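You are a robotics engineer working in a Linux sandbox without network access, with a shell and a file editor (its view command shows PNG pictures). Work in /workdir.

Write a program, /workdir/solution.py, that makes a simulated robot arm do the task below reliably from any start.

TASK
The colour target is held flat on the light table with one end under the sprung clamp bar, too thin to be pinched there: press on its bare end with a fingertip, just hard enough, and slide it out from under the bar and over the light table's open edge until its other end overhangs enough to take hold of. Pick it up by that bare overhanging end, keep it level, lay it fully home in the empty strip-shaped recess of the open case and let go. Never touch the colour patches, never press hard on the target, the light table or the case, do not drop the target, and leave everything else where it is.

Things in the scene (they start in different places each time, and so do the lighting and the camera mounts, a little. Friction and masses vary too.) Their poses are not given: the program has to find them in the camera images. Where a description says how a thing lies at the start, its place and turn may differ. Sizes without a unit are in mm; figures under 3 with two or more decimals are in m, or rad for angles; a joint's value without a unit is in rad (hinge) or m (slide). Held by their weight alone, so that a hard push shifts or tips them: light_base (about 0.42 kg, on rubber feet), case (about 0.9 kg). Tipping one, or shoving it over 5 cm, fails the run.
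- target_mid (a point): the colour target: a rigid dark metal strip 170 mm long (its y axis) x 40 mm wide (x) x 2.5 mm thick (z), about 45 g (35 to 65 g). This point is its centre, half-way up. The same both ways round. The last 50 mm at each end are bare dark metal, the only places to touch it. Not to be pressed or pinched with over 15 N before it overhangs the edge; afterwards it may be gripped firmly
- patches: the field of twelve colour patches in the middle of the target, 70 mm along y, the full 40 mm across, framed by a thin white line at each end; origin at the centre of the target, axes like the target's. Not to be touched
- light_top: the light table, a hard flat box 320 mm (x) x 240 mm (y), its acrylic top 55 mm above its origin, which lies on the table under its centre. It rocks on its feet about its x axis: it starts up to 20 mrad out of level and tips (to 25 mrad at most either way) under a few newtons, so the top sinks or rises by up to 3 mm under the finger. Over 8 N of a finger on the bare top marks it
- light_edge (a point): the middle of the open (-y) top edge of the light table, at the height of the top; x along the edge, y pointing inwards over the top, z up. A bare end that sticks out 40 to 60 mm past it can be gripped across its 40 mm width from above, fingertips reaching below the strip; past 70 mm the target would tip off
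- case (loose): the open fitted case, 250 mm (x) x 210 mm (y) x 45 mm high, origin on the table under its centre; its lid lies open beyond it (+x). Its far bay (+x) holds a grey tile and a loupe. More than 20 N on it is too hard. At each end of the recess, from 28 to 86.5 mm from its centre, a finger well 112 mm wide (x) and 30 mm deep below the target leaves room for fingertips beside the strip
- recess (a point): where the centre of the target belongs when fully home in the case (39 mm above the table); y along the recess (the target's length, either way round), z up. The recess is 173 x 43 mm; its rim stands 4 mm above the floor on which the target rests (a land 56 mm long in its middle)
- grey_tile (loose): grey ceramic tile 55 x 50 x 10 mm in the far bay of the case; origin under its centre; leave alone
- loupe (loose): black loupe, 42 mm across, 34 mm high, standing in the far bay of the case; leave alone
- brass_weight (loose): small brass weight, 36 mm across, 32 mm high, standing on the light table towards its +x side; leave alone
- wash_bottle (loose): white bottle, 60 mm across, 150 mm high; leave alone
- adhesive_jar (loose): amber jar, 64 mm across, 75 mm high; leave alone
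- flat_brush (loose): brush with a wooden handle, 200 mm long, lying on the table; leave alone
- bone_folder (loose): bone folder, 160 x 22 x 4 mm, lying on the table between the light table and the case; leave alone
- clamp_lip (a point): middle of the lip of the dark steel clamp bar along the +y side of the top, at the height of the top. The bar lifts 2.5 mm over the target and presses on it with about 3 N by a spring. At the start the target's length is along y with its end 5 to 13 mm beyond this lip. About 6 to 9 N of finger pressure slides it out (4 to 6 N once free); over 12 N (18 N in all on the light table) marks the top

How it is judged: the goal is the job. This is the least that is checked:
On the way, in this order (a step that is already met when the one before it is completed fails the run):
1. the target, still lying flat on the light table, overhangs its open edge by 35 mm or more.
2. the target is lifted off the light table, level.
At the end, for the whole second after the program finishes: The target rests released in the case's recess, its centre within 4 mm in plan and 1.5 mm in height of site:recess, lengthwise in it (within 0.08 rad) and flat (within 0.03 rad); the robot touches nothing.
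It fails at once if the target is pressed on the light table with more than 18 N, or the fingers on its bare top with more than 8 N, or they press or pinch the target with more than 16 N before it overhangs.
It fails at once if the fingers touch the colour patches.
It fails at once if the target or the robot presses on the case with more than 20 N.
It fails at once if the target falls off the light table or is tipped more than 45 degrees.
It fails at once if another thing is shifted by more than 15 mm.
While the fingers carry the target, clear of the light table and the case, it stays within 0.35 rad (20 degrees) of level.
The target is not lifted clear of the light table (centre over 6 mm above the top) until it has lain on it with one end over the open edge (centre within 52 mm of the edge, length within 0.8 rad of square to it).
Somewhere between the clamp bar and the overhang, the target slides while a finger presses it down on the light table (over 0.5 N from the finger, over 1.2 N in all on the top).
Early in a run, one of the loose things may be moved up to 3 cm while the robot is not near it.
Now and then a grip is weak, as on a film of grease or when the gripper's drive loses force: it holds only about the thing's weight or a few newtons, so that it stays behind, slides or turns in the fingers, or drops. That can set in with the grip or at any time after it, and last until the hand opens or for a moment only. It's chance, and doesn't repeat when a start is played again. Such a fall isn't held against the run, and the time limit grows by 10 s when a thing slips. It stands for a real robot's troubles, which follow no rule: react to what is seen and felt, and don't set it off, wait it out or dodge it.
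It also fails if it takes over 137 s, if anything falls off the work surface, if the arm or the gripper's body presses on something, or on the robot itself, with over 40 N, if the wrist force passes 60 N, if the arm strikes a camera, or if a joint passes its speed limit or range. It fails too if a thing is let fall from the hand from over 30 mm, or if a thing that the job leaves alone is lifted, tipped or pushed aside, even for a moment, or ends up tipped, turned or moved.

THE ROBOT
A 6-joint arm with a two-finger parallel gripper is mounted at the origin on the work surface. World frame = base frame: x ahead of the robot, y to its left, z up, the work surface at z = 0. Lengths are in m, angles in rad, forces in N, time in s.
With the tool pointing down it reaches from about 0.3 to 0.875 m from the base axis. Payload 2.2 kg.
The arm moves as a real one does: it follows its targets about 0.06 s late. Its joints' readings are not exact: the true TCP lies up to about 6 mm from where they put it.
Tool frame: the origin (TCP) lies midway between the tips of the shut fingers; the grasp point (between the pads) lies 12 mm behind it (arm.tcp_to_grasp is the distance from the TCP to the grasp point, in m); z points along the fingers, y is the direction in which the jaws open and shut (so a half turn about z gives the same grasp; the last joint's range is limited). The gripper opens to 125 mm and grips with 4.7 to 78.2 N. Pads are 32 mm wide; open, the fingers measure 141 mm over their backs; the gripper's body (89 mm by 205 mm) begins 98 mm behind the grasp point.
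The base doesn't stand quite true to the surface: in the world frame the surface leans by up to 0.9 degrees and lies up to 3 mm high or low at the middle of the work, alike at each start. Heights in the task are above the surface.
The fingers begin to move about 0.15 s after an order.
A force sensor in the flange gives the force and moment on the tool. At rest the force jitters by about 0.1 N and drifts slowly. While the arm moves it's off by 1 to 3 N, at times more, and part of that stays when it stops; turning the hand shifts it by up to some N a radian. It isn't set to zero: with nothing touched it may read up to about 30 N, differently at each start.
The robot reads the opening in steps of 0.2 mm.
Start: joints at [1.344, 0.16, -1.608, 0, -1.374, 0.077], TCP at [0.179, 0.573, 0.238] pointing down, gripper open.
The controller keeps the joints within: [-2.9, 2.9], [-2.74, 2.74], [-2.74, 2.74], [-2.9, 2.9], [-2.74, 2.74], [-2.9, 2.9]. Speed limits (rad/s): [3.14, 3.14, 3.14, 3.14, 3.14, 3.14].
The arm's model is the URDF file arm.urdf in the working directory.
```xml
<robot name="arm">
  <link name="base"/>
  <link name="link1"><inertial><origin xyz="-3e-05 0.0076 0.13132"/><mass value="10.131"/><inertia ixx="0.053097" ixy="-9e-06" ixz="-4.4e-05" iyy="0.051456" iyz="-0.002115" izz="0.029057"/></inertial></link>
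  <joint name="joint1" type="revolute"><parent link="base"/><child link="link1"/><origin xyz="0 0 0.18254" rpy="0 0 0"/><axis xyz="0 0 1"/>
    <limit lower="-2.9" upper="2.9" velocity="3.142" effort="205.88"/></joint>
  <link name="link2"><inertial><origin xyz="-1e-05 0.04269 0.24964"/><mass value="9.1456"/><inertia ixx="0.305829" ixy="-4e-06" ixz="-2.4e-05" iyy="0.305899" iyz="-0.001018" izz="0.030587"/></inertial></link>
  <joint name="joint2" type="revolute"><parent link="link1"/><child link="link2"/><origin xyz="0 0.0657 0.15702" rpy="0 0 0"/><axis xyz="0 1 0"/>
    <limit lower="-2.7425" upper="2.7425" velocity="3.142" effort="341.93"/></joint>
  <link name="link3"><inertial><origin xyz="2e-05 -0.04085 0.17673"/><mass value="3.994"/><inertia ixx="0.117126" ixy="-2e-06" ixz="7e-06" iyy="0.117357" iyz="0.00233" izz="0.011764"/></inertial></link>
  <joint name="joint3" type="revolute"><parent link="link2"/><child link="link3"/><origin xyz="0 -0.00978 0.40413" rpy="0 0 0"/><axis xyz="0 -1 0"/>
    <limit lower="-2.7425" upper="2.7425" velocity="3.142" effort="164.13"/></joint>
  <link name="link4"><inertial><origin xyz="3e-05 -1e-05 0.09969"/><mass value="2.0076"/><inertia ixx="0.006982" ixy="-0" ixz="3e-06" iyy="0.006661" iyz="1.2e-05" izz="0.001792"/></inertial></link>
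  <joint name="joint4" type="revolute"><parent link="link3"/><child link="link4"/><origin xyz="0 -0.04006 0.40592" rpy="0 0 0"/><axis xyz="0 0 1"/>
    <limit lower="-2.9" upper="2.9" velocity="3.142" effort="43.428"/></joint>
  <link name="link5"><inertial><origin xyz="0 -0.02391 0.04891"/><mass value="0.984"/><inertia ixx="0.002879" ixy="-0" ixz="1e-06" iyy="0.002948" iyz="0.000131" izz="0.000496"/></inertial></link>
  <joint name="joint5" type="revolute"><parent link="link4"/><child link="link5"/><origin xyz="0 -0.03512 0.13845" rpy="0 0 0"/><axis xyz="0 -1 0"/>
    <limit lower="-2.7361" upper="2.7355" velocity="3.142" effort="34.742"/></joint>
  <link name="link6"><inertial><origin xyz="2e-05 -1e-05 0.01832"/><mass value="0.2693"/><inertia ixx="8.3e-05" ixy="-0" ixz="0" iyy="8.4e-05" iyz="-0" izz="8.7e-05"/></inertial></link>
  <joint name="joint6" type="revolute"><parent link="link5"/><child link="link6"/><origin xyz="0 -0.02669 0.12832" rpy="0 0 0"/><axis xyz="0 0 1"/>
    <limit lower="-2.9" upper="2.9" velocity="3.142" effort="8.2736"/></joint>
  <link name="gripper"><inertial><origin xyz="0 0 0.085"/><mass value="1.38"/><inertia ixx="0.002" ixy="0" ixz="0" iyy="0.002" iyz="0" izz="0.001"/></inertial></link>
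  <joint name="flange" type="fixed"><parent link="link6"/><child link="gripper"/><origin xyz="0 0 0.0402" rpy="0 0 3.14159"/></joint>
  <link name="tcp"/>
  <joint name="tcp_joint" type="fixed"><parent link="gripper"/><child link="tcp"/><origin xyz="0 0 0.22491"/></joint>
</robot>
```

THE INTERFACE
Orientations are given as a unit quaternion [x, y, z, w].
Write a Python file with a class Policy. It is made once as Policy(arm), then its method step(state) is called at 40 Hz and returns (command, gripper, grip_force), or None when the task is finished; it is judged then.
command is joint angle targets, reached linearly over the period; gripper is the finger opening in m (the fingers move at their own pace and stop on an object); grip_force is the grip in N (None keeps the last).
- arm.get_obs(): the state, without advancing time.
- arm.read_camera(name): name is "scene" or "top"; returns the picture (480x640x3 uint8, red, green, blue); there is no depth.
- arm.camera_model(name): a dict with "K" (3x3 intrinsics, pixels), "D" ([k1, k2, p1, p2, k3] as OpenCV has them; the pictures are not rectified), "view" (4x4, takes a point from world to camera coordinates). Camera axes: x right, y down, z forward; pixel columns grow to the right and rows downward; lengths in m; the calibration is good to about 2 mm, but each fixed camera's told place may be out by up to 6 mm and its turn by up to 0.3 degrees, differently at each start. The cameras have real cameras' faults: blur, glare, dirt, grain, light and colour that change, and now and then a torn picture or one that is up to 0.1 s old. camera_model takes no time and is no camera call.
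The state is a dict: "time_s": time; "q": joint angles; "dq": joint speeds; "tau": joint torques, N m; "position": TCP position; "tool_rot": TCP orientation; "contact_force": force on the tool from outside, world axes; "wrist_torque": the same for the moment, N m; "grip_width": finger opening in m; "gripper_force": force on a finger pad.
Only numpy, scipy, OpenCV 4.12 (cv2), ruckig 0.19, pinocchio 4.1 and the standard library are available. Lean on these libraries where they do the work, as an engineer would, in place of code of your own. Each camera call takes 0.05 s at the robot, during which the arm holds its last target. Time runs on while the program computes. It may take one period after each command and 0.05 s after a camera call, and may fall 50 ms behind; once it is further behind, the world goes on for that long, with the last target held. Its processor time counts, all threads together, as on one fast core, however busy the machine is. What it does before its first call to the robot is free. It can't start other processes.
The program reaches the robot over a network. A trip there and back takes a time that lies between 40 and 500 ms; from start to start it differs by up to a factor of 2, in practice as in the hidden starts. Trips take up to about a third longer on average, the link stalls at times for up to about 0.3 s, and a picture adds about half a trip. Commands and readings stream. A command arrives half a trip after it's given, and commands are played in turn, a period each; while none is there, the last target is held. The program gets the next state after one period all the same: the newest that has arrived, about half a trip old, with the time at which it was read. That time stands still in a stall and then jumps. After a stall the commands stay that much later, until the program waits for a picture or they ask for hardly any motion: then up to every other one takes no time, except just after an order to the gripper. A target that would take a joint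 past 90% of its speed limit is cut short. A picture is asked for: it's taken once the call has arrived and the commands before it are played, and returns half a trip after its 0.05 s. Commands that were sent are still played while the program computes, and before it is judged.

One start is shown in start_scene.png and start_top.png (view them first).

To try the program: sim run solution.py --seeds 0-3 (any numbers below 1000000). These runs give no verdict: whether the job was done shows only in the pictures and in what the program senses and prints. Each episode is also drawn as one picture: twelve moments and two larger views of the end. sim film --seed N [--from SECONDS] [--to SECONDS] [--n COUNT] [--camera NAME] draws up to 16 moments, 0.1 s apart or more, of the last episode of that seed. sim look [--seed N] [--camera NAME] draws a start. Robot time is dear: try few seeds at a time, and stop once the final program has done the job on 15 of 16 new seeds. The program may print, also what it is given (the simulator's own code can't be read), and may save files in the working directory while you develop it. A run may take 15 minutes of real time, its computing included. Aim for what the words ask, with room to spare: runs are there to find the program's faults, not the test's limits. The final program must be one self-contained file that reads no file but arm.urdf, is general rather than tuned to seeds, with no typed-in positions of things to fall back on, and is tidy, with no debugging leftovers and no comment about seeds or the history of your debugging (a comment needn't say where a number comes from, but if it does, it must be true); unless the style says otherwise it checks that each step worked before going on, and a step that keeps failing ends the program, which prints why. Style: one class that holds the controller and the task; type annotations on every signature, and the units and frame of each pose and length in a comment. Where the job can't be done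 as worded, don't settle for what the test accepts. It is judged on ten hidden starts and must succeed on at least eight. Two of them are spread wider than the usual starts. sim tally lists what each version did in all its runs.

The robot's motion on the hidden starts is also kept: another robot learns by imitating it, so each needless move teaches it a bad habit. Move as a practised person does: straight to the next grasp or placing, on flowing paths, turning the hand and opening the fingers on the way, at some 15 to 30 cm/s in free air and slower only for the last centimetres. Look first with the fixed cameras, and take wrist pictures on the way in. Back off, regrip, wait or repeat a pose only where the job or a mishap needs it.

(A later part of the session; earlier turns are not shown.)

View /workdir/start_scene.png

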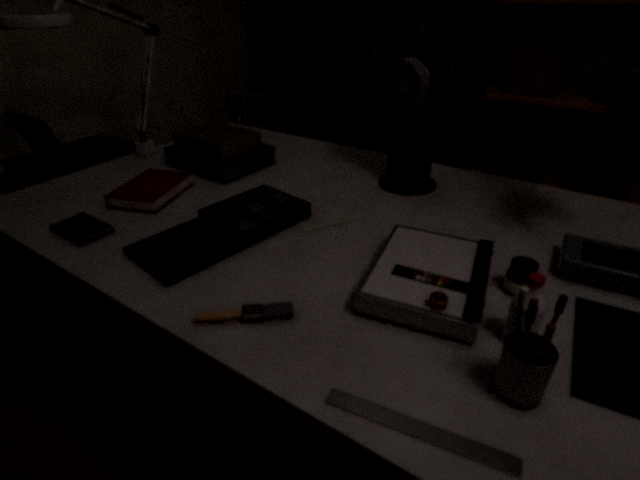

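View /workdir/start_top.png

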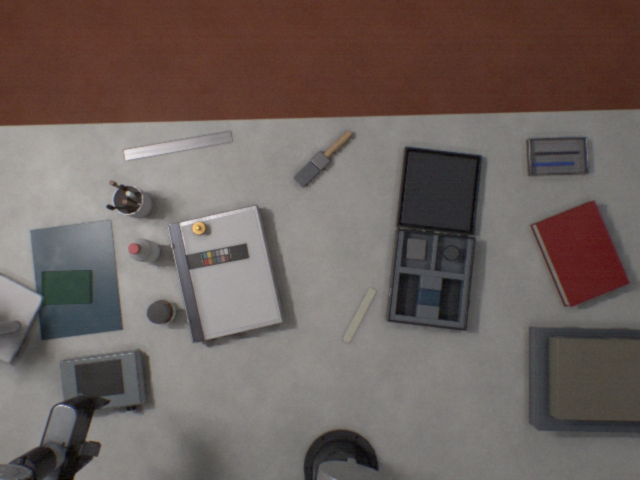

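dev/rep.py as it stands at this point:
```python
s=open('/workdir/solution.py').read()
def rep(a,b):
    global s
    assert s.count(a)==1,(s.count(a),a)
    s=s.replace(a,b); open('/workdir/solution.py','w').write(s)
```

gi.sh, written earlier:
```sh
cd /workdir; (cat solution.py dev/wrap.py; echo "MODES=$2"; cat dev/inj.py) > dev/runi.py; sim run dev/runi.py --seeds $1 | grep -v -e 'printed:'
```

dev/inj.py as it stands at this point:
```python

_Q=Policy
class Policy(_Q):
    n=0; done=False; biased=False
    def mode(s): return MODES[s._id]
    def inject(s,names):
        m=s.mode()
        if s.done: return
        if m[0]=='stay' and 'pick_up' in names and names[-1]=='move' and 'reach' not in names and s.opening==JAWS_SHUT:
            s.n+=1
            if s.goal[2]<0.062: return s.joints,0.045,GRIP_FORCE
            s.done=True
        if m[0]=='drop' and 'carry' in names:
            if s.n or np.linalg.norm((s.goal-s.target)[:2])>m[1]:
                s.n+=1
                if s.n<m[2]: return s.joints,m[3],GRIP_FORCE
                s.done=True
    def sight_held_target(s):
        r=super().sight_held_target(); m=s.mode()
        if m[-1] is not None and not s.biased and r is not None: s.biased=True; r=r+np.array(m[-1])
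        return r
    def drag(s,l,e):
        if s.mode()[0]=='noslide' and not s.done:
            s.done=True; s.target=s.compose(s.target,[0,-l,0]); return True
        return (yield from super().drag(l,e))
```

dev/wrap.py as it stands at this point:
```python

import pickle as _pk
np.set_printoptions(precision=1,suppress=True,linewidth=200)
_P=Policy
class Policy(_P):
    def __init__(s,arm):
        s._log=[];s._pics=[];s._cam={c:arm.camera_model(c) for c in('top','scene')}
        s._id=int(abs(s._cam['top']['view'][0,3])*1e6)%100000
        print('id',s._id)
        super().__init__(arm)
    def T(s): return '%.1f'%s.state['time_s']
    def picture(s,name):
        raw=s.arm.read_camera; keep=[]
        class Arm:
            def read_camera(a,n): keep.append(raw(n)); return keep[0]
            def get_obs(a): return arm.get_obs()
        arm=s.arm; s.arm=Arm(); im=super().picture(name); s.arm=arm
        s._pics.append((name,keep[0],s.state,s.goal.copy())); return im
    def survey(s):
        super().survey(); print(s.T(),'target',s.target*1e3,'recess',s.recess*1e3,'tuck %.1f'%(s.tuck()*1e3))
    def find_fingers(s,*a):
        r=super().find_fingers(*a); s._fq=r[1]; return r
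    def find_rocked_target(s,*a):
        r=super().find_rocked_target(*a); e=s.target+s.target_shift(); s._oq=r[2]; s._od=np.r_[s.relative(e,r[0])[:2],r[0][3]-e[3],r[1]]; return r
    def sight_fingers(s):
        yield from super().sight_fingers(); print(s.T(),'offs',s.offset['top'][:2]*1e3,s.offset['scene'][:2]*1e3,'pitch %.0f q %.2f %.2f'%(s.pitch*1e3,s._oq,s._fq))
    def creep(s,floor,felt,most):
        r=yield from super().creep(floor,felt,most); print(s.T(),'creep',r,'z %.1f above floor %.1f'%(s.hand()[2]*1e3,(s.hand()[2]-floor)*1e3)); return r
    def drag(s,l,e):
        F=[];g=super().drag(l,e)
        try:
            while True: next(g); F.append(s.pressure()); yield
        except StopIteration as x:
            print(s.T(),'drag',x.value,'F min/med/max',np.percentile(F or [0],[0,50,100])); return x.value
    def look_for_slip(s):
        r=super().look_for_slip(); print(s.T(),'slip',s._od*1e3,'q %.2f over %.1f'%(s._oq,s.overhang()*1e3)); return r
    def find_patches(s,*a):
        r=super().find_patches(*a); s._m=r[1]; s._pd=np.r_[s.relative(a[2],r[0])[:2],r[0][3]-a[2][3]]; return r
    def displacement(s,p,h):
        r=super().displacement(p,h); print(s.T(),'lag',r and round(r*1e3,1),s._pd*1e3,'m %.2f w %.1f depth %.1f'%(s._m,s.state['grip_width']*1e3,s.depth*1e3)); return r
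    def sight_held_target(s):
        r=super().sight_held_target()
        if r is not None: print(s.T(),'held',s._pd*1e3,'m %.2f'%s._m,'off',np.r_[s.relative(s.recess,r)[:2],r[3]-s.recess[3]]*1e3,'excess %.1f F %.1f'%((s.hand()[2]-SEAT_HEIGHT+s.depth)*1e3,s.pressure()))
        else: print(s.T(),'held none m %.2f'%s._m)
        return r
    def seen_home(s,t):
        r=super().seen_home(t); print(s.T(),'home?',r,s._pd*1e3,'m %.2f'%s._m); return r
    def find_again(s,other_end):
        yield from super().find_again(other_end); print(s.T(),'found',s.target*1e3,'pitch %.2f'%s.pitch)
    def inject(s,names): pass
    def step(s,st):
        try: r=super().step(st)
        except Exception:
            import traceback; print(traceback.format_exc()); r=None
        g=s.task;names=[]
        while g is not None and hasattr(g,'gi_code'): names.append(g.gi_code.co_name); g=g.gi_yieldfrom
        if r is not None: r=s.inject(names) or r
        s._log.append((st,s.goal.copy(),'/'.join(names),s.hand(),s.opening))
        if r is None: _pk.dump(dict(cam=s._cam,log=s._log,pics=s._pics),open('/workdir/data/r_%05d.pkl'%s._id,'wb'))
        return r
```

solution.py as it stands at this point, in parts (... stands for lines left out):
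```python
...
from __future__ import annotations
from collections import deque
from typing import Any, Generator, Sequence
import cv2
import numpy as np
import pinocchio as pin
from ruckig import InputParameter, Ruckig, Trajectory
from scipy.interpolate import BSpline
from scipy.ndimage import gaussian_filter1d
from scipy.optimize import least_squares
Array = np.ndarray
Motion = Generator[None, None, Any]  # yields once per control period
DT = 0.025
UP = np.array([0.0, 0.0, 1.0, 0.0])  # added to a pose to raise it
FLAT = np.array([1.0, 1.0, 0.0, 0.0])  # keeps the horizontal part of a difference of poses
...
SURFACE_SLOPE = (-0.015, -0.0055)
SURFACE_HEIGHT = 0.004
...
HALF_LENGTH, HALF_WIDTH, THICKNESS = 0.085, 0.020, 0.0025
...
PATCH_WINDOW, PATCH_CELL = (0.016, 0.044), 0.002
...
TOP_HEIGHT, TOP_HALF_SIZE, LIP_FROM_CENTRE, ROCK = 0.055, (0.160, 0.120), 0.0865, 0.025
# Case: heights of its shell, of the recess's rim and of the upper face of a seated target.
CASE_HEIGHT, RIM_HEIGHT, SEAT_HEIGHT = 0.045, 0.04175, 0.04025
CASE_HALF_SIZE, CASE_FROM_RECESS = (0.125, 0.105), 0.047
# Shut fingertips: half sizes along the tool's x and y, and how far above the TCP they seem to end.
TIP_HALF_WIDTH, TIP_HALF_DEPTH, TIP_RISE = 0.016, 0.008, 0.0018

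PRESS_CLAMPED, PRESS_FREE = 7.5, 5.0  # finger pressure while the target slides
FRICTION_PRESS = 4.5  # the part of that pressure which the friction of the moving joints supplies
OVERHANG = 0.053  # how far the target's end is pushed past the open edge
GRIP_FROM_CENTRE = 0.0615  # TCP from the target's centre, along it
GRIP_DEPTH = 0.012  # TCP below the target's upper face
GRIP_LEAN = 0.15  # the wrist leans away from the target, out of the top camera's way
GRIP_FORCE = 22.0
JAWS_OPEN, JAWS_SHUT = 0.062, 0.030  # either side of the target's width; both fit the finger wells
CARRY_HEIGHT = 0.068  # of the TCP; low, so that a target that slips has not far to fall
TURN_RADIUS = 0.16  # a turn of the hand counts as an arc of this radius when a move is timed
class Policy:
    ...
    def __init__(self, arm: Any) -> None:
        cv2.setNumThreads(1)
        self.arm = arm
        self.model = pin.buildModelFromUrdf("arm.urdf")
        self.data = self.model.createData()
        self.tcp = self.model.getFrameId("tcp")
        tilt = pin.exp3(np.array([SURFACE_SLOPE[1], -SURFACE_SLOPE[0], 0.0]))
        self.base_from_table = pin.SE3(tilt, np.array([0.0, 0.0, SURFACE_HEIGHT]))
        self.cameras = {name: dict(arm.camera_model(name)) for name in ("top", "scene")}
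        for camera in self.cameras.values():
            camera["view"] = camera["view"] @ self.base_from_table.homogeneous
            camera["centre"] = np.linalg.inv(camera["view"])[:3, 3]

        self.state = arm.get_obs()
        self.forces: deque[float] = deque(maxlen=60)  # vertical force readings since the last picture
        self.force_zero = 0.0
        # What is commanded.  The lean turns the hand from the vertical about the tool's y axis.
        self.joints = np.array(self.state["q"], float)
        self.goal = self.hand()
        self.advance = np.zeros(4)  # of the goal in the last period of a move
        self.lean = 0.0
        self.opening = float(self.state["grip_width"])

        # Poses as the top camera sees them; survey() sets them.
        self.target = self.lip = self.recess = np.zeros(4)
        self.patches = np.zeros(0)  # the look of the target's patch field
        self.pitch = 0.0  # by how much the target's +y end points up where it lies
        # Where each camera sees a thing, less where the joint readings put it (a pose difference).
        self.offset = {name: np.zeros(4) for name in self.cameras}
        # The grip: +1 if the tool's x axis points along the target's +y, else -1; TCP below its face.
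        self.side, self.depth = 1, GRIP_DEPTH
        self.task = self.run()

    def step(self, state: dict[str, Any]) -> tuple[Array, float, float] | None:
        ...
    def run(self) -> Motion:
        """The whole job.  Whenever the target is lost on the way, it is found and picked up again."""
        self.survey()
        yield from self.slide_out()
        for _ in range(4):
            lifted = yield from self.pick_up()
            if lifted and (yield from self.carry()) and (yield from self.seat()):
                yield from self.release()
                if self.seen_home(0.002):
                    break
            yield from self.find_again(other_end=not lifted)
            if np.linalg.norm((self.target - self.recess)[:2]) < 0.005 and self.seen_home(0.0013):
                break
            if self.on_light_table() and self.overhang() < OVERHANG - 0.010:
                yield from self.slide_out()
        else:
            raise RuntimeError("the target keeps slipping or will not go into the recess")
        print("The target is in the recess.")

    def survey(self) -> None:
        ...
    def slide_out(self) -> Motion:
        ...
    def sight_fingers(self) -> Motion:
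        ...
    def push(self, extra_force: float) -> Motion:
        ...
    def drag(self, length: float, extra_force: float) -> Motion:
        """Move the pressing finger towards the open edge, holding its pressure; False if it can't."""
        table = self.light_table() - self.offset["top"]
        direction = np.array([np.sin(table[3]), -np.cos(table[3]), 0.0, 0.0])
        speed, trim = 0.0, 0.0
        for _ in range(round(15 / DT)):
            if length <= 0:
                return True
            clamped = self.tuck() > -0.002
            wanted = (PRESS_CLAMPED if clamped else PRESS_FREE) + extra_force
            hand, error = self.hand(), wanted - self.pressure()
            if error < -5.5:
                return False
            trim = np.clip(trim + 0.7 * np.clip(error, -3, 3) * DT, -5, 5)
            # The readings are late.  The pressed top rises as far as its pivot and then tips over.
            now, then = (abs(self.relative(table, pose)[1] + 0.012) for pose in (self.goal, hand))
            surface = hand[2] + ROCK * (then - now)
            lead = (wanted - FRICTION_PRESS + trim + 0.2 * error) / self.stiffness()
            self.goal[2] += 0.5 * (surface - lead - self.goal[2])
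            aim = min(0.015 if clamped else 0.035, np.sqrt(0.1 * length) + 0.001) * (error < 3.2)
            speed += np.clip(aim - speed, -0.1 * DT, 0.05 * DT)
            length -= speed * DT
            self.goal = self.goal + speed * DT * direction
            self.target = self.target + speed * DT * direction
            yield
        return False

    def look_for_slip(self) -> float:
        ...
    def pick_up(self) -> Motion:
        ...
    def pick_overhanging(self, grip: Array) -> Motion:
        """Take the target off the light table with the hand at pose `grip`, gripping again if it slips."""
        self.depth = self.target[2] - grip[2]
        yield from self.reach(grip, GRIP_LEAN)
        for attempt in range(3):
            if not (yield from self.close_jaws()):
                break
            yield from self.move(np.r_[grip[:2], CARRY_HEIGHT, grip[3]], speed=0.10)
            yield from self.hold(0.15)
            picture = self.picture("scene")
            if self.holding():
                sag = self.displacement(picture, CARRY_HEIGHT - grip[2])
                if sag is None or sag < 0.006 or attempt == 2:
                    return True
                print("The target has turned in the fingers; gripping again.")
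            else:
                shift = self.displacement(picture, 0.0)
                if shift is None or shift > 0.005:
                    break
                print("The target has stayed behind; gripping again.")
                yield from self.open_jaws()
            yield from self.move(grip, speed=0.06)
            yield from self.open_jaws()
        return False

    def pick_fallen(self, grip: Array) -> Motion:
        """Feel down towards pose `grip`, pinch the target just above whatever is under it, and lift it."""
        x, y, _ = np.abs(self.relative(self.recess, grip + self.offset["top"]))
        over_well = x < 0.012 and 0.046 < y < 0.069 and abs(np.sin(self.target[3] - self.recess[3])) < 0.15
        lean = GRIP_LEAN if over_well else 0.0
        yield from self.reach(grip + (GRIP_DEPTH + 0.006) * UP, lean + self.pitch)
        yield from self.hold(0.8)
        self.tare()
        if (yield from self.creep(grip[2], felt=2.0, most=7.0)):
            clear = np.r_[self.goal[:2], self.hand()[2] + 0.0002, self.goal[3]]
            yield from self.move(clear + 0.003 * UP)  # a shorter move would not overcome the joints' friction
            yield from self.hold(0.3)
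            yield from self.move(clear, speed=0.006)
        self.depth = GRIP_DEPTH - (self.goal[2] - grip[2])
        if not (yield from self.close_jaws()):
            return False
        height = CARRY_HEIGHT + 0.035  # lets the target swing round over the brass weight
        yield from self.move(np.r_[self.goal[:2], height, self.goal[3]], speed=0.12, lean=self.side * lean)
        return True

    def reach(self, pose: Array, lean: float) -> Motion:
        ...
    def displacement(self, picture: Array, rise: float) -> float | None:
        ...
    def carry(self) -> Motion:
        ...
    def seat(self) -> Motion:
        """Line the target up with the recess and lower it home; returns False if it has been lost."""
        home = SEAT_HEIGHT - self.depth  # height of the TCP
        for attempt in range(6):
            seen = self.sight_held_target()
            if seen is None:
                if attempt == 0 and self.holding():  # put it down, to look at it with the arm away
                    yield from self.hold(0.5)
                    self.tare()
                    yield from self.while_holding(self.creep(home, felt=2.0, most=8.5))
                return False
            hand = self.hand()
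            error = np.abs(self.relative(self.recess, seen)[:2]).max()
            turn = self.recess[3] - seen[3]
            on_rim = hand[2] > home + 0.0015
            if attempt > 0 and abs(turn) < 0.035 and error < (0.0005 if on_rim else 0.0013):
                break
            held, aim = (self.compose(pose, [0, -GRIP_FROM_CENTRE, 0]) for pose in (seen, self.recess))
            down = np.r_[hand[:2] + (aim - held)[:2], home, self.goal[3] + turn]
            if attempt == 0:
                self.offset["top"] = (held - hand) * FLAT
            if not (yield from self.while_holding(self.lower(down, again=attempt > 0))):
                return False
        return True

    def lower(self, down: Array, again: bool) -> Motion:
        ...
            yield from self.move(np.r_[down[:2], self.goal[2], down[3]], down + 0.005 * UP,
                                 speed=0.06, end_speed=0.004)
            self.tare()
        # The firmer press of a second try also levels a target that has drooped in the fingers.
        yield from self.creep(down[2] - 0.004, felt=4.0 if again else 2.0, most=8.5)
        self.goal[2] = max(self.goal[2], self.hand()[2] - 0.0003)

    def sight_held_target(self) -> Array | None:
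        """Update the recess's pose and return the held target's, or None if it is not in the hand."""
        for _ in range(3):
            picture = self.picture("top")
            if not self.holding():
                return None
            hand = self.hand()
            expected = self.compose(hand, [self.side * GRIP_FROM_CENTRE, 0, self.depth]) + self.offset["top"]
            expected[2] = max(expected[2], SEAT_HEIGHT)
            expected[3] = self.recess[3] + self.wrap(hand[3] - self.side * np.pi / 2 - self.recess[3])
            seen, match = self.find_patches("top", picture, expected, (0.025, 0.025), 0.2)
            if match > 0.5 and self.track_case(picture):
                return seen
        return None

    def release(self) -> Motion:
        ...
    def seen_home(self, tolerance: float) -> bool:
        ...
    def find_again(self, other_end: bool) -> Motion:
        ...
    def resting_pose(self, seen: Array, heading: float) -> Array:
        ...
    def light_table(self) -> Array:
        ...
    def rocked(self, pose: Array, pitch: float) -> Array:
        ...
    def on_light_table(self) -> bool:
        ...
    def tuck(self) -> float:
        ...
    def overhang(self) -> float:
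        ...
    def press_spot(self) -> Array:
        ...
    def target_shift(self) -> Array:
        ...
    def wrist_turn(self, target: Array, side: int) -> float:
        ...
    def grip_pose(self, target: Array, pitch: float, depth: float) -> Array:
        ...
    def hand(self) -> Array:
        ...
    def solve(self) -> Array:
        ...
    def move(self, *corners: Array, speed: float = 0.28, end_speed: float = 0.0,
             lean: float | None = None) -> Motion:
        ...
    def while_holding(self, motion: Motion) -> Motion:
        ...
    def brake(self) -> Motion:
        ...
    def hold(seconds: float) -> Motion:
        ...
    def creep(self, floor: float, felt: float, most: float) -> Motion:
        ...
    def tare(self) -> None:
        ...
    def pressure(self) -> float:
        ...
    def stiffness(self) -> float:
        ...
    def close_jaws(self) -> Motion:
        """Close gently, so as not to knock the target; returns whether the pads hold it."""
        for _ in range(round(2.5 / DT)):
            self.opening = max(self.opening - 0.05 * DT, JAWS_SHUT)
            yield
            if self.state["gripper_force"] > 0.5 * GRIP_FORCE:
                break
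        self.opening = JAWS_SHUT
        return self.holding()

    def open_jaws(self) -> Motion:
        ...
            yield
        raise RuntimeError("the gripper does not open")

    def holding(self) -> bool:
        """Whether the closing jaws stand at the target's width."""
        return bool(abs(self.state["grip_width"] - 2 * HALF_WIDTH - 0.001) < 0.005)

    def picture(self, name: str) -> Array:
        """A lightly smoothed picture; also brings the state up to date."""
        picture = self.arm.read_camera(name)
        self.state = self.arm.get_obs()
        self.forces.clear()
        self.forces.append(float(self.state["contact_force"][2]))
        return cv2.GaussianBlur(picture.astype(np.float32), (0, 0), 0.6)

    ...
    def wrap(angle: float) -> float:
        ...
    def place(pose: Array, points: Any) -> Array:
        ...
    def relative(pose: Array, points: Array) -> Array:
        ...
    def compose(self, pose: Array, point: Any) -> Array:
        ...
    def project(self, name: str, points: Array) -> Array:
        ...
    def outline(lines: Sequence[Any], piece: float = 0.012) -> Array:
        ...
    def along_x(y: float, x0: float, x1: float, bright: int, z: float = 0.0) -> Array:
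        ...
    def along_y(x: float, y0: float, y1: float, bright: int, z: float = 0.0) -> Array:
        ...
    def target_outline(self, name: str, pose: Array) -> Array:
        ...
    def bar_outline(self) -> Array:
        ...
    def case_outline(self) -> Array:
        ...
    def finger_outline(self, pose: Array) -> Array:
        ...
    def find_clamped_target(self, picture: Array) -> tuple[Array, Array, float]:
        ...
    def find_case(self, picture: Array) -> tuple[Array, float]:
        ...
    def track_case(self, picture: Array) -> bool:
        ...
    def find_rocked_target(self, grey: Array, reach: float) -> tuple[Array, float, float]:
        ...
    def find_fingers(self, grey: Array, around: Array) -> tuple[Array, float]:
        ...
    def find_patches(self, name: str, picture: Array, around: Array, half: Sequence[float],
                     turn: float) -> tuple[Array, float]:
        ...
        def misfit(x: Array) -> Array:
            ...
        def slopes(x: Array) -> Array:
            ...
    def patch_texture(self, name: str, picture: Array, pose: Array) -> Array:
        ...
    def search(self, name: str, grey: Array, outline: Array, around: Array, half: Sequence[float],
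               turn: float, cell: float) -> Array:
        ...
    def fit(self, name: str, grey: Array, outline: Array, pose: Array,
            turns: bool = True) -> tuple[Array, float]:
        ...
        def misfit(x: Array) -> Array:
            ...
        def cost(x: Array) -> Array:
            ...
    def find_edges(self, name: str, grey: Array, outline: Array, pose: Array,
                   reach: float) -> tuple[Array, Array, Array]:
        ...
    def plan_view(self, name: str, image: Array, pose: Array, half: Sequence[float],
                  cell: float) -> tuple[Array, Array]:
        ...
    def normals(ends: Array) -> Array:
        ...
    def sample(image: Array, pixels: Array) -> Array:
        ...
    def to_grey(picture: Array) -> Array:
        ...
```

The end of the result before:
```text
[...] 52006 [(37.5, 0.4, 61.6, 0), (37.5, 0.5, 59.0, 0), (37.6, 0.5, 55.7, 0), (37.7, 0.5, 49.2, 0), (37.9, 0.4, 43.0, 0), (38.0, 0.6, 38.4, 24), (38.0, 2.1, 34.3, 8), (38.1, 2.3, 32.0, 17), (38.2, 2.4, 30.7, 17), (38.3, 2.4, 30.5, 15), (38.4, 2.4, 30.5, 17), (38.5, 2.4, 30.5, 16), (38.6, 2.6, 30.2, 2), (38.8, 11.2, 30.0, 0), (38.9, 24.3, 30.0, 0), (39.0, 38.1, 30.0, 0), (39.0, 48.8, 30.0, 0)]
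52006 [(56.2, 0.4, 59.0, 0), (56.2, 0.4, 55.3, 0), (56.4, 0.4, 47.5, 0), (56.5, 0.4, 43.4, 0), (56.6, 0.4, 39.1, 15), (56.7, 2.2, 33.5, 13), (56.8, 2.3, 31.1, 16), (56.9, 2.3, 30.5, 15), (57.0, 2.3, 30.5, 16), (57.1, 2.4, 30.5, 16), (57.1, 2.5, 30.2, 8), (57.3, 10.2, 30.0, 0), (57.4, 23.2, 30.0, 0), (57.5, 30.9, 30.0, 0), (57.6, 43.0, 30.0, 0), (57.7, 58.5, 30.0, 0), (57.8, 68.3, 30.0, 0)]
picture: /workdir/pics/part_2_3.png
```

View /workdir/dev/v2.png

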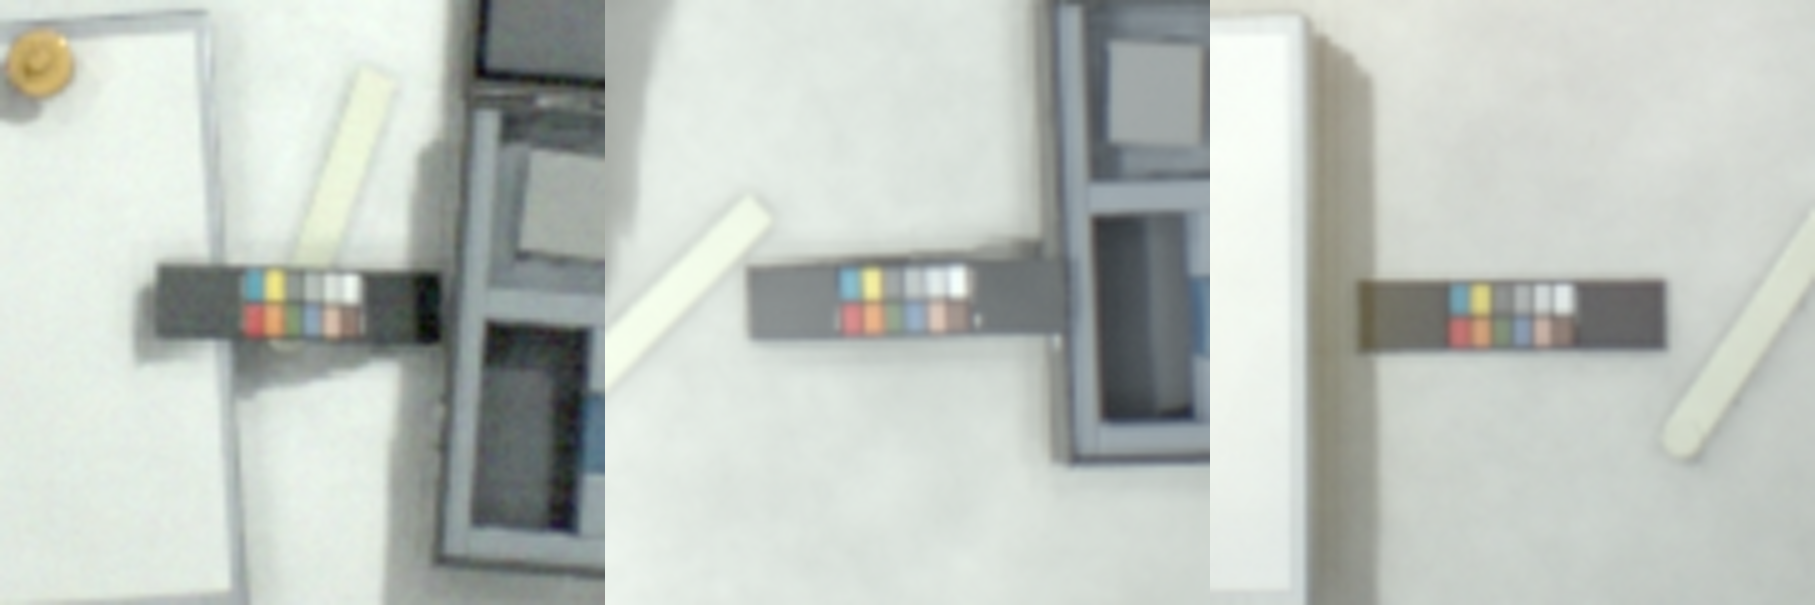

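```bash
cd /workdir; python3 - <<'E'
import sys;sys.path.insert(0,'dev');from rep import rep
rep('''        if (yield from self.creep(grip[2], felt=2.0, most=7.0)):
''','''        touched = yield from self.creep(grip[2], felt=2.0, most=8.0)
        # On the work surface the tips stay pressed down, or they would ride over the thin edge.
        # On the case they must not: closing would drag it along.
        if touched and self.hand()[2] > 0.5 * CASE_HEIGHT:
''')
rep("self.depth = GRIP_DEPTH - (self.goal[2] - grip[2])","self.depth = GRIP_DEPTH - (max(self.goal[2], 0.0) - grip[2])")
rep("pinch the target just above whatever is under it, and lift it.","pinch the target as deep as there is room for, and lift it.")
rep('''                if sag is None or sag < 0.006 or attempt == 2:
                    return True
                print("The target has turned in the fingers; gripping again.")''','''                if (self.gripping_firmly() and (sag is None or sag < 0.006)) or attempt == 2:
                    return True
                print("The grip is weak or the target has turned in it; gripping again.")''')
rep('''            if self.state["gripper_force"] > 0.5 * GRIP_FORCE:
                break''','''            if self.gripping_firmly():
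                break''')
rep("round(2.5 / DT)","round(1.8 / DT)")
rep('''    def picture(self''','''    def gripping_firmly(self) -> bool:
        """Whether the pads press with a good part of the force that is asked for."""
        return bool(self.state["gripper_force"] > 0.5 * GRIP_FORCE)

    def picture(self''')
rep('''            hand, error = self.hand(), wanted - self.pressure()
            if error < -5.5:
''','''            hand, error = self.hand(), wanted - self.pressure()
            if self.pressure() > PRESS_LIMIT:
''')
rep('''FRICTION_PRESS =''','''PRESS_LIMIT = 12.0  # more marks the light table
FRICTION_PRESS =''')
rep("the part of that pressure which","the part of the pressure that")
rep("                if self.seen_home(0.002):","                if self.seen_home(0.002 if self.felt_floor else 0.0012):")
rep("self.seen_home(0.0013)","self.seen_home(0.0012)")
rep('''            on_rim = hand[2] > home + 0.0015
            if attempt > 0 and abs(turn) < 0.035 and error < (0.0005 if on_rim else 0.0013):''','''            self.felt_floor = hand[2] < home + 0.0015
            if attempt > 0 and abs(turn) < 0.035 and error < (0.0013 if self.felt_floor else 0.0005):''')
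rep('''        self.task = self.run()''','''        self.felt_floor = False  # whether the target was last lowered as far as the recess's floor
        self.task = self.run()''')
rep("seen = self.sight_held_target()","seen = self.sight_held_target(resting=attempt > 0)")
rep("def sight_held_target(self) ->","def sight_held_target(self, resting: bool) ->")
rep('''            expected[2] = max(expected[2], SEAT_HEIGHT)
''','''            if resting:  # if the hand is too high, the target is either on the rim or drooping
                expected[2] = SEAT_HEIGHT + 0.5 * max(expected[2] - SEAT_HEIGHT, 0.0)
''')
for f in('dev/wrap.py','dev/inj.py'):
    w=open(f).read().replace("sight_held_target(s)","sight_held_target(s,resting)").replace("super().sight_held_target()","super().sight_held_target(resting)");open(f,'w').write(w)
E
awk 'length>110{print FILENAME": "FNR": "length}' solution.py; sed -n 1,470p solution.py
```

```text
"""Slide a colour target off a light table, pick it up and lay it in its case.

Units are m, rad, N and s throughout.  Unless a comment says otherwise, positions are in the
*table frame*: the robot's base frame, tilted and shifted so that the work surface is z = 0.
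A *pose* is [x, y, z, yaw] in that frame, and also serves as a frame of its own.

  hand    the TCP; yaw is the heading of the tool's x axis (along the pads' width)
  target  the middle of its upper face; -y points to the end that is gripped
  lip     the middle of the clamp bar's lip; -y points to the light table's open edge
  recess  its middle, at the height of its rim; +x points to the lid

The cameras and the joint readings disagree by a centimetre or so.  Each precise move is
therefore measured within one picture: fingertips against target in the scene camera, held
target against recess in the top camera.
"""
from __future__ import annotations

from collections import deque
from typing import Any, Generator, Sequence

import cv2
import numpy as np
import pinocchio as pin
from ruckig import InputParameter, Ruckig, Trajectory
from scipy.interpolate import BSpline
from scipy.ndimage import gaussian_filter1d
from scipy.optimize import least_squares

Array = np.ndarray
Motion = Generator[None, None, Any]  # yields once per control period

DT = 0.025
UP = np.array([0.0, 0.0, 1.0, 0.0])  # added to a pose to raise it
FLAT = np.array([1.0, 1.0, 0.0, 0.0])  # keeps the horizontal part of a difference of poses

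# The work surface in the base frame, measured by touch: slopes along x and y, height at the base.
SURFACE_SLOPE = (-0.015, -0.0055)
SURFACE_HEIGHT = 0.004

# Target: half sizes and thickness.
HALF_LENGTH, HALF_WIDTH, THICKNESS = 0.085, 0.020, 0.0025
# The part of the target that is matched by its patches (half sizes), and the grid it is sampled on.
PATCH_WINDOW, PATCH_CELL = (0.016, 0.044), 0.002
# Light table: height of the top, half sizes, distance of the lip from the centre, greatest tilt.
TOP_HEIGHT, TOP_HALF_SIZE, LIP_FROM_CENTRE, ROCK = 0.055, (0.160, 0.120), 0.0865, 0.025
# Case: heights of its shell, of the recess's rim and of the upper face of a seated target.
CASE_HEIGHT, RIM_HEIGHT, SEAT_HEIGHT = 0.045, 0.04175, 0.04025
CASE_HALF_SIZE, CASE_FROM_RECESS = (0.125, 0.105), 0.047
# Shut fingertips: half sizes along the tool's x and y, and how far above the TCP they seem to end.
TIP_HALF_WIDTH, TIP_HALF_DEPTH, TIP_RISE = 0.016, 0.008, 0.0018

PRESS_CLAMPED, PRESS_FREE = 7.5, 5.0  # finger pressure while the target slides
PRESS_LIMIT = 12.0  # more marks the light table
FRICTION_PRESS = 4.5  # the part of the pressure that the friction of the moving joints supplies
OVERHANG = 0.053  # how far the target's end is pushed past the open edge
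GRIP_FROM_CENTRE = 0.0615  # TCP from the target's centre, along it
GRIP_DEPTH = 0.012  # TCP below the target's upper face
GRIP_LEAN = 0.15  # the wrist leans away from the target, out of the top camera's way
GRIP_FORCE = 22.0
JAWS_OPEN, JAWS_SHUT = 0.062, 0.030  # either side of the target's width; both fit the finger wells
CARRY_HEIGHT = 0.068  # of the TCP; low, so that a target that slips has not far to fall
TURN_RADIUS = 0.16  # a turn of the hand counts as an arc of this radius when a move is timed


class Policy:
    """Controller and task.  The task is a generator that sets the hand's goal once a period.

    A step that keeps failing raises RuntimeError, which ends the program with its message.
    """

    def __init__(self, arm: Any) -> None:
        cv2.setNumThreads(1)
        self.arm = arm
        self.model = pin.buildModelFromUrdf("arm.urdf")
        self.data = self.model.createData()
        self.tcp = self.model.getFrameId("tcp")
        tilt = pin.exp3(np.array([SURFACE_SLOPE[1], -SURFACE_SLOPE[0], 0.0]))
        self.base_from_table = pin.SE3(tilt, np.array([0.0, 0.0, SURFACE_HEIGHT]))
        self.cameras = {name: dict(arm.camera_model(name)) for name in ("top", "scene")}
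        for camera in self.cameras.values():
            camera["view"] = camera["view"] @ self.base_from_table.homogeneous
            camera["centre"] = np.linalg.inv(camera["view"])[:3, 3]

        self.state = arm.get_obs()
        self.forces: deque[float] = deque(maxlen=60)  # vertical force readings since the last picture
        self.force_zero = 0.0
        # What is commanded.  The lean turns the hand from the vertical about the tool's y axis.
        self.joints = np.array(self.state["q"], float)
        self.goal = self.hand()
        self.advance = np.zeros(4)  # of the goal in the last period of a move
        self.lean = 0.0
        self.opening = float(self.state["grip_width"])

        # Poses as the top camera sees them; survey() sets them.
        self.target = self.lip = self.recess = np.zeros(4)
        self.patches = np.zeros(0)  # the look of the target's patch field
        self.pitch = 0.0  # by how much the target's +y end points up where it lies
        # Where each camera sees a thing, less where the joint readings put it (a pose difference).
        self.offset = {name: np.zeros(4) for name in self.cameras}
        # The grip: +1 if the tool's x axis points along the target's +y, else -1; TCP below its face.
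        self.side, self.depth = 1, GRIP_DEPTH
        self.felt_floor = False  # whether the target was last lowered as far as the recess's floor
        self.task = self.run()

    def step(self, state: dict[str, Any]) -> tuple[Array, float, float] | None:
        """Advance the task by one period."""
        if state["time_s"] > self.state["time_s"] or not self.forces:
            self.forces.append(float(state["contact_force"][2]))
        self.state = state
        try:
            next(self.task)
        except StopIteration:
            return None
        except RuntimeError as error:
            print(f"Stopped: {error}")
            return None
        self.joints = self.solve()
        return self.joints, self.opening, GRIP_FORCE

    # ------------------------------------------------------------------ task

    def run(self) -> Motion:
        """The whole job.  Whenever the target is lost on the way, it is found and picked up again."""
        self.survey()
        yield from self.slide_out()
        for _ in range(4):
            lifted = yield from self.pick_up()
            if lifted and (yield from self.carry()) and (yield from self.seat()):
                yield from self.release()
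                if self.seen_home(0.002 if self.felt_floor else 0.0012):
                    break
            yield from self.find_again(other_end=not lifted)
            if np.linalg.norm((self.target - self.recess)[:2]) < 0.005 and self.seen_home(0.0012):
                break
            if self.on_light_table() and self.overhang() < OVERHANG - 0.010:
                yield from self.slide_out()
        else:
            raise RuntimeError("the target keeps slipping or will not go into the recess")
        print("The target is in the recess.")

    def survey(self) -> None:
        """Find the target, the clamp bar and the recess, and learn the look of the patches."""
        for _ in range(4):
            picture = self.picture("top")
            self.target, self.lip, target_quality = self.find_clamped_target(picture)
            self.recess, case_quality = self.find_case(picture)
            if min(target_quality, case_quality) > 0.6 and 0.0 < self.tuck() < 0.02:
                self.patches = self.patch_texture("top", picture, self.target)
                return
        raise RuntimeError("the top camera does not show the clamped target and the open case")

    def slide_out(self) -> Motion:
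        """Push the target by its inner end until the other end overhangs the open edge."""
        for attempt in range(4):
            yield from self.sight_fingers()
            if (yield from self.push(extra_force=min(attempt, 2) * 1.0)):
                return
            print("The target did not follow the finger; pressing again.")
        raise RuntimeError("the target does not slide under the finger")

    def sight_fingers(self) -> Motion:
        """Bring the shut fingers over the inner end and see them against it in the scene camera."""
        spot = self.press_spot()
        eye = self.relative(self.target, self.cameras["scene"]["centre"]) - spot
        aside = max(0.0, 0.02 - 0.1 * eye[1] / np.hypot(*eye[:2]))  # keeps the bar from behind them
        hover = self.compose(self.target, spot + [0, -aside, 0.04]) - self.offset["top"]
        self.opening = 0.0
        if np.linalg.norm((hover - self.goal)[:2]) > 0.15:  # pass over the bottles
            above = hover + max(self.goal[2] - hover[2], 0.05) * UP
            yield from self.move(0.35 * self.goal + 0.65 * above, above, hover, lean=0.0)
        else:
            yield from self.move(np.r_[self.goal[:2], hover[2], self.goal[3]], hover, lean=0.0)
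        for _ in range(4):
            yield from self.hold(0.25)
            grey = self.to_grey(self.picture("scene"))
            seen, self.pitch, target_quality = self.find_rocked_target(grey, 0.04)
            hand = self.hand()
            tips, finger_quality = self.find_fingers(grey, hand + self.offset["top"]
                                                     + (seen - self.target) * FLAT)
            if min(target_quality, finger_quality) > 0.65:
                break
            yield from self.move(self.goal + 0.008 * UP)
        else:
            raise RuntimeError("the scene camera does not show the fingertips and the target")
        self.offset["scene"] = (tips - hand) * FLAT
        self.offset["top"] = (self.target - seen) * FLAT + self.offset["scene"]

    def push(self, extra_force: float) -> Motion:
        """Press on the inner end and slide the target out; returns whether it now overhangs."""
        spot = self.compose(self.target, self.press_spot()) - self.offset["top"]
        yield from self.move(spot + 0.018 * UP, spot + 0.002 * UP, speed=0.10, end_speed=0.004)
        self.tare()
        if not (yield from self.creep(spot[2] - 0.010, felt=3.5, most=5.0 + extra_force)):
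            return False
        # The first stroke is too short to reach the patches, should the finger slip.
        unloaded = self.pitch
        for longest in (0.011, np.inf):
            if not (yield from self.drag(min(longest, OVERHANG - self.overhang()), extra_force)):
                break
            yield from self.hold(0.15)
            if self.look_for_slip() > 0.006:
                break
        self.pitch += 0.3 * (unloaded - self.pitch)  # the light table springs part of the way back
        self.target = self.rocked(self.target, self.pitch)
        return self.overhang() > OVERHANG - 0.008

    def drag(self, length: float, extra_force: float) -> Motion:
        """Move the pressing finger towards the open edge, holding its pressure; False if it can't."""
        table = self.light_table() - self.offset["top"]
        direction = np.array([np.sin(table[3]), -np.cos(table[3]), 0.0, 0.0])
        speed, trim = 0.0, 0.0
        for _ in range(round(15 / DT)):
            if length <= 0:
                return True
            clamped = self.tuck() > -0.002
            wanted = (PRESS_CLAMPED if clamped else PRESS_FREE) + extra_force
            hand, error = self.hand(), wanted - self.pressure()
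            if self.pressure() > PRESS_LIMIT:
                return False
            trim = np.clip(trim + 0.7 * np.clip(error, -3, 3) * DT, -5, 5)
            # The readings are late.  The pressed top rises as far as its pivot and then tips over.
            now, then = (abs(self.relative(table, pose)[1] + 0.012) for pose in (self.goal, hand))
            surface = hand[2] + ROCK * (then - now)
            lead = (wanted - FRICTION_PRESS + trim + 0.2 * error) / self.stiffness()
            self.goal[2] += 0.5 * (surface - lead - self.goal[2])
            aim = min(0.015 if clamped else 0.035, np.sqrt(0.1 * length) + 0.001) * (error < 3.2)
            speed += np.clip(aim - speed, -0.1 * DT, 0.05 * DT)
            length -= speed * DT
            self.goal = self.goal + speed * DT * direction
            self.target = self.target + speed * DT * direction
            yield
        return False

    def look_for_slip(self) -> float:
        """How far the target has lagged behind the finger; updates its pose and pitch."""
        for _ in range(3):
            seen, self.pitch, quality = self.find_rocked_target(self.to_grey(self.picture("scene")), 0.03)
            if quality > 0.55:
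                break
        else:
            raise RuntimeError("the scene camera does not show the sliding target")
        seen = seen - self.target_shift()
        across, slip, _ = self.relative(self.target, seen)
        if abs(across) > 0.005 or abs(seen[3] - self.target[3]) > 0.04:
            self.target = seen
        elif abs(slip) > 0.005:  # anything less is within the picture's error
            self.target = self.compose(self.target, [0, slip, 0])
        return float(slip)

    def pick_up(self) -> Motion:
        """Grip the target's -y end across its width and lift it; returns whether it came along."""
        turn = {side: max(abs(self.wrist_turn(pose, side)) for pose in (self.target, self.recess))
                for side in (1, -1)}
        self.side = 1 if turn[1] < max(2.6, turn[-1]) else -1  # +1 hides less from the top camera
        grip = self.grip_pose(self.target, self.pitch, GRIP_DEPTH) - self.offset["top"]
        if self.on_light_table() and self.overhang() < 0.068:
            return (yield from self.pick_overhanging(grip))
        return (yield from self.pick_fallen(grip))

    def pick_overhanging(self, grip: Array) -> Motion:
        """Take the target off the light table with the hand at pose `grip`, gripping again if it slips."""
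        self.depth = self.target[2] - grip[2]
        yield from self.reach(grip, GRIP_LEAN)
        for attempt in range(3):
            if not (yield from self.close_jaws()):
                break
            yield from self.move(np.r_[grip[:2], CARRY_HEIGHT, grip[3]], speed=0.10)
            yield from self.hold(0.15)
            picture = self.picture("scene")
            if self.holding():
                sag = self.displacement(picture, CARRY_HEIGHT - grip[2])
                if (self.gripping_firmly() and (sag is None or sag < 0.006)) or attempt == 2:
                    return True
                print("The grip is weak or the target has turned in it; gripping again.")
            else:
                shift = self.displacement(picture, 0.0)
                if shift is None or shift > 0.005:
                    break
                print("The target has stayed behind; gripping again.")
                yield from self.open_jaws()
            yield from self.move(grip, speed=0.06)
            yield from self.open_jaws()
        return False

    def pick_fallen(self, grip: Array) -> Motion:
        """Feel down towards pose `grip`, pinch the target as deep as there is room for, and lift it."""
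        x, y, _ = np.abs(self.relative(self.recess, grip + self.offset["top"]))
        over_well = x < 0.012 and 0.046 < y < 0.069 and abs(np.sin(self.target[3] - self.recess[3])) < 0.15
        lean = GRIP_LEAN if over_well else 0.0
        yield from self.reach(grip + (GRIP_DEPTH + 0.006) * UP, lean + self.pitch)
        yield from self.hold(0.8)
        self.tare()
        touched = yield from self.creep(grip[2], felt=2.0, most=8.0)
        # On the work surface the tips stay pressed down, or they would ride over the thin edge.
        # On the case they must not: closing would drag it along.
        if touched and self.hand()[2] > 0.5 * CASE_HEIGHT:
            clear = np.r_[self.goal[:2], self.hand()[2] + 0.0002, self.goal[3]]
            yield from self.move(clear + 0.003 * UP)  # a shorter move would not overcome the joints' friction
            yield from self.hold(0.3)
            yield from self.move(clear, speed=0.006)
        self.depth = GRIP_DEPTH - (max(self.goal[2], 0.0) - grip[2])
        if not (yield from self.close_jaws()):
            return False
        height = CARRY_HEIGHT + 0.035  # lets the target swing round over the brass weight
        yield from self.move(np.r_[self.goal[:2], height, self.goal[3]], speed=0.12, lean=self.side * lean)
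        return True

    def reach(self, pose: Array, lean: float) -> Motion:
        """Rise, cross over and come down to `pose`, turning the hand and opening it on the way."""
        height = max(pose[2], TOP_HEIGHT) + 0.04
        start = np.r_[self.goal[:2], max(height, self.goal[2]), self.goal[3]]
        above = np.r_[pose[:2], height, pose[3]]
        for _ in self.move(start, above, 0.5 * (above + pose), pose, speed=0.22, lean=self.side * lean):
            if self.goal[2] > height - 0.025:
                self.opening = JAWS_OPEN
            yield

    def displacement(self, picture: Array, rise: float) -> float | None:
        """How far a scene picture shows the target from being `rise` above its place, as a height.

        None if its patches cannot be made out there, as in the hand's shadow in dim light.
        """
        expected = self.target + self.target_shift() + rise * UP
        seen, match = self.find_patches("scene", picture, expected, (0.022, 0.022), 0.3)
        if match < 0.56:
            return None
        eye = self.relative(expected, self.cameras["scene"]["centre"])
        return float(np.linalg.norm((seen - expected)[:2]) * eye[2] / np.hypot(*eye[:2]))

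    def carry(self) -> Motion:
        """Carry the target lengthwise to just above the recess; returns whether it is still held."""
        hover = self.grip_pose(self.recess, 0.0, 0.0) - self.offset["top"]
        hover[2] = CASE_HEIGHT + 0.010
        lead = 0.3 * np.linalg.norm((hover - self.goal)[:2])
        leave = self.compose(self.goal, [-self.side * lead * self.on_light_table(), 0, 0])
        arrive = self.compose(hover, [self.side * lead, 0, self.goal[2] - hover[2]])
        if not (yield from self.while_holding(self.move(leave, arrive, hover))):
            yield from self.brake()
            return False
        yield from self.hold(0.25)
        return True

    def seat(self) -> Motion:
        """Line the target up with the recess and lower it home; returns False if it has been lost."""
        home = SEAT_HEIGHT - self.depth  # height of the TCP
        for attempt in range(6):
            seen = self.sight_held_target(resting=attempt > 0)
            if seen is None:
                if attempt == 0 and self.holding():  # put it down, to look at it with the arm away
                    yield from self.hold(0.5)
                    self.tare()
                    yield from self.while_holding(self.creep(home, felt=2.0, most=8.5))
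                return False
            hand = self.hand()
            error = np.abs(self.relative(self.recess, seen)[:2]).max()
            turn = self.recess[3] - seen[3]
            self.felt_floor = hand[2] < home + 0.0015
            if attempt > 0 and abs(turn) < 0.035 and error < (0.0013 if self.felt_floor else 0.0005):
                break
            held, aim = (self.compose(pose, [0, -GRIP_FROM_CENTRE, 0]) for pose in (seen, self.recess))
            down = np.r_[hand[:2] + (aim - held)[:2], home, self.goal[3] + turn]
            if attempt == 0:
                self.offset["top"] = (held - hand) * FLAT
            if not (yield from self.while_holding(self.lower(down, again=attempt > 0))):
                return False
        return True

    def lower(self, down: Array, again: bool) -> Motion:
        """Take the hand over pose `down` and lower it until the target rests; `again` lifts it off first."""
        if again:
            over = np.r_[down[:2], max(self.hand()[2] + 0.003, down[2] + 0.006), down[3]]
            yield from self.move(np.r_[self.goal[:2], over[2] + 0.002, self.goal[3]], over + 0.002 * UP, over,
                                 speed=0.03)
            yield from self.hold(0.6)
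        else:
            yield from self.move(np.r_[down[:2], self.goal[2], down[3]], down + 0.005 * UP,
                                 speed=0.06, end_speed=0.004)
            self.tare()
        # The firmer press of a second try also levels a target that has drooped in the fingers.
        yield from self.creep(down[2] - 0.004, felt=4.0 if again else 2.0, most=8.5)
        self.goal[2] = max(self.goal[2], self.hand()[2] - 0.0003)

    def sight_held_target(self, resting: bool) -> Array | None:
        """Update the recess's pose and return the held target's, or None if it is not in the hand."""
        for _ in range(3):
            picture = self.picture("top")
            if not self.holding():
                return None
            hand = self.hand()
            expected = self.compose(hand, [self.side * GRIP_FROM_CENTRE, 0, self.depth]) + self.offset["top"]
            if resting:  # if the hand is too high, the target is either on the rim or drooping
                expected[2] = SEAT_HEIGHT + 0.5 * max(expected[2] - SEAT_HEIGHT, 0.0)
            expected[3] = self.recess[3] + self.wrap(hand[3] - self.side * np.pi / 2 - self.recess[3])
            seen, match = self.find_patches("top", picture, expected, (0.025, 0.025), 0.2)
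            if match > 0.5 and self.track_case(picture):
                return seen
        return None

    def release(self) -> Motion:
        """Let go and withdraw."""
        yield from self.open_jaws()
        yield from self.move(self.goal + 0.03 * UP, self.compose(self.goal, [-self.side * 0.04, 0, 0.08]),
                             speed=0.2)

    def seen_home(self, tolerance: float) -> bool:
        """Whether the top camera shows the target in the recess, within `tolerance` of its middle."""
        expected = np.r_[self.recess[:2], SEAT_HEIGHT, self.recess[3]]
        for _ in range(2):
            picture = self.picture("top")
            seen, match = self.find_patches("top", picture, expected, (0.02, 0.02), 0.2)
            if match > 0.55 and self.track_case(picture):
                error = np.abs(self.relative(self.recess, seen)[:2]).max()
                if error < tolerance and abs(seen[3] - self.recess[3]) < 0.06:
                    return True
        return False

    def find_again(self, other_end: bool) -> Motion:
        """Let go, clear the top camera's view and find where and how the target has come to lie.

        With `other_end`, the end that was tried last is avoided if there is a choice.
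        """
        print("The target is not where it should be; looking for it.")
        yield from self.open_jaws()
        clear = self.compose(self.recess, [-0.03, -0.14, 0.12]) - self.offset["top"]
        clear[3] = self.goal[3]
        yield from self.move(np.r_[self.goal[:2], clear[2], clear[3]], clear, lean=0.0)
        middle = np.r_[0.5 * (self.lip + self.recess)[:2], 0.03, 0.0]
        for _ in range(3):
            picture = self.picture("top")
            seen, match = self.find_patches("top", picture, middle, (0.28, 0.5), np.pi)
            if match > 0.6:
                break
        else:
            raise RuntimeError("the target is lost, or lies face down")
        self.track_case(picture)
        heading = self.target[3] + np.pi if other_end else self.recess[3]
        for _ in range(2):  # where it seems to be depends on how high it lies
            seen, _ = self.find_patches("top", picture, self.resting_pose(seen, heading), (0.02, 0.02), 0.1)
        self.target = seen

    def resting_pose(self, seen: Array, heading: float) -> Array:
        """The target's pose `seen` at the height of what it lies on; also sets the pitch.

        It is turned end for end if need be, so that its -y end is the one to grip.
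        """
        along = np.linspace(-HALF_LENGTH, HALF_LENGTH, 70)
        line = self.place(seen, np.outer(along, [0, 1, 0]))
        ground = np.zeros(len(along))
        case = self.compose(self.recess, [CASE_FROM_RECESS, 0, 0])
        gaps = []
        for box, half, height in ((self.light_table(), TOP_HALF_SIZE, TOP_HEIGHT),
                                  (case, CASE_HALF_SIZE, RIM_HEIGHT)):
            gaps.append((np.abs(self.relative(box, line)[:, :2]) - half).max(1))
            ground[gaps[-1] < 0] = height
        gap = np.min(gaps, axis=0)
        # It rests on the two points, one either side of its centre, that hold the centre highest.
        y0, y1 = along[along < 0, None], along[along > 0]
        z0, z1 = ground[along < 0, None], ground[along > 0]
        slopes = (z1 - z0) / (y1 - y0)
        heights = z0 - slopes * y0
        pitch, height = float(np.arctan(slopes.flat[heights.argmax()])), heights.max()
        if abs(pitch) > 0.55:
            raise RuntimeError("the target has fallen so that it stands too steeply to be picked up")
        if abs(pitch) > 0.01:  # by the lower end
            flip = pitch < 0
        elif height > CASE_HEIGHT:  # by the end towards the light table's open edge
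            flip = np.cos(seen[3] - self.lip[3]) < 0
        elif height > 0 or min(gap[0], gap[-1]) > 0.03:  # by either: its yaw is kept near `heading`
            flip = np.cos(seen[3] - heading) < 0
        else:  # by the end with more room
```

```bash
cd /workdir; python3 - <<'E'
import sys;sys.path.insert(0,'dev');from rep import rep
rep('''        for _ in range(4):
            yield from self.hold(0.25)
            grey''','''        for enough in (0.65, 0.6, 0.55, 0.5):
            yield from self.hold(0.25)
            grey''')
rep("finger_quality) > 0.65:","finger_quality) > enough:")
rep("            yield from self.move(self.goal + 0.008 * UP)\n","            yield from self.move(self.goal + 0.008 * UP)  # the tips may have merged with the dark target\n")
open('dev/inj.py','a').write('''    def survey(s):
        super().survey()
        if s.mode()[0]=='moved': s.recess=s.recess+np.array(s.mode()[1])
''')
E
bash dev/gi.sh 3,103,1 "{52006:('drop',0.075,8,.05,None),61049:('moved',[.004,-.029,0,0.05],None),69953:('moved',[-.029,.005,0,0],None)}" | grep -v -e drag -e ' slip' -e offs -e drawn
```

```text
seed 3: ran (48.11 s, 1.68 s of it while the program computed)
  peaks (forces smoothed over 0.04 s; joint_speed as a share of its limit): {'wrist_N': 11.87, 'joint_speed': 0.53}
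    id 52006
    0.4 target [437.6 296.7  57.5 -12.5] recess [ 532.5 -349.3   41.8   90.1] tuck 8.6
    8.7 creep True z 55.3 above floor 7.8
    19.3 lag 0.4 [ 0.4 -0.7 -3.4] m 0.73 w 39.5 depth 11.4
    The target is not where it should be; looking for it.
    24.4 found [444.2  55.9   2.5  27.8] pitch 0.00
    35.1 creep True z 0.2 above floor 9.7
    40.4 held [ 2.9 -1.9 12.5] m 0.92 off [ 2.8 -1.8 12.9] excess 17.1 F -0.8
    43.7 creep True z 37.2 above floor 3.5
    44.2 held [-0.5 -0.6 21.4] m 0.92 off [ 0.1 -0.7  8.3] excess -1.3 F 6.4
    46.6 home? True [ 0.6 -0.8  3.1] m 0.92
    The target is in the recess.
seed 103: ran (32.24 s, 0.31 s of it while the program computed)
  peaks (forces smoothed over 0.04 s; joint_speed as a share of its limit): {'wrist_N': 7.22, 'joint_speed': 0.52}
    id 61049
    0.4 target [443.2 113.9  57.5 137.3] recess [ 505.1 -186.6   41.8 -265.9] tuck 11.9
    9.7 creep True z 55.8 above floor 8.3
    20.5 lag 1.3 [-1.1  2.1  0. ] m 0.76 w 39.5 depth 11.6
    22.9 held [2.8 3.8 1.4] m 0.95 off [ 13.5 -22.7  48.4] excess 26.1 F -0.5
    27.7 creep True z 27.1 above floor 2.4
    28.4 held [ 0.  -0.   7.8] m 0.96 off [ 0.7 -0.4  7.8] excess -2.0 F 7.2
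    30.7 home? True [ 1.4 -0.6 -6.3] m 0.96
    The target is in the recess.
seed 1: ran (33.35 s, 0.26 s of it while the program computed)
  peaks (forces smoothed over 0.04 s; joint_speed as a share of its limit): {'wrist_N': 8.62, 'joint_speed': 0.48}
    id 69953
    0.5 target [646.5 194.4  57.5 124.1] recess [ 498.4 -338.3   41.8  -56.9] tuck 10.6
    9.7 creep True z 55.2 above floor 7.7
    20.6 lag 1.1 [ 1.1  1.3 -1.8] m 0.81 w 39.5 depth 12.0
    24.1 held [ 3.1 -1.1 10.5] m 0.96 off [-25.8   1.7  12.7] excess 26.7 F -1.5
    28.5 creep True z 27.9 above floor 3.7
    29.2 held [-0.8 -0.2 12.2] m 0.95 off [-0.1  0.1 -2.9] excess -1.0 F 6.7
    31.8 home? True [  0.6  -0.  -14.1] m 0.95
    The target is in the recess.
3 run
```

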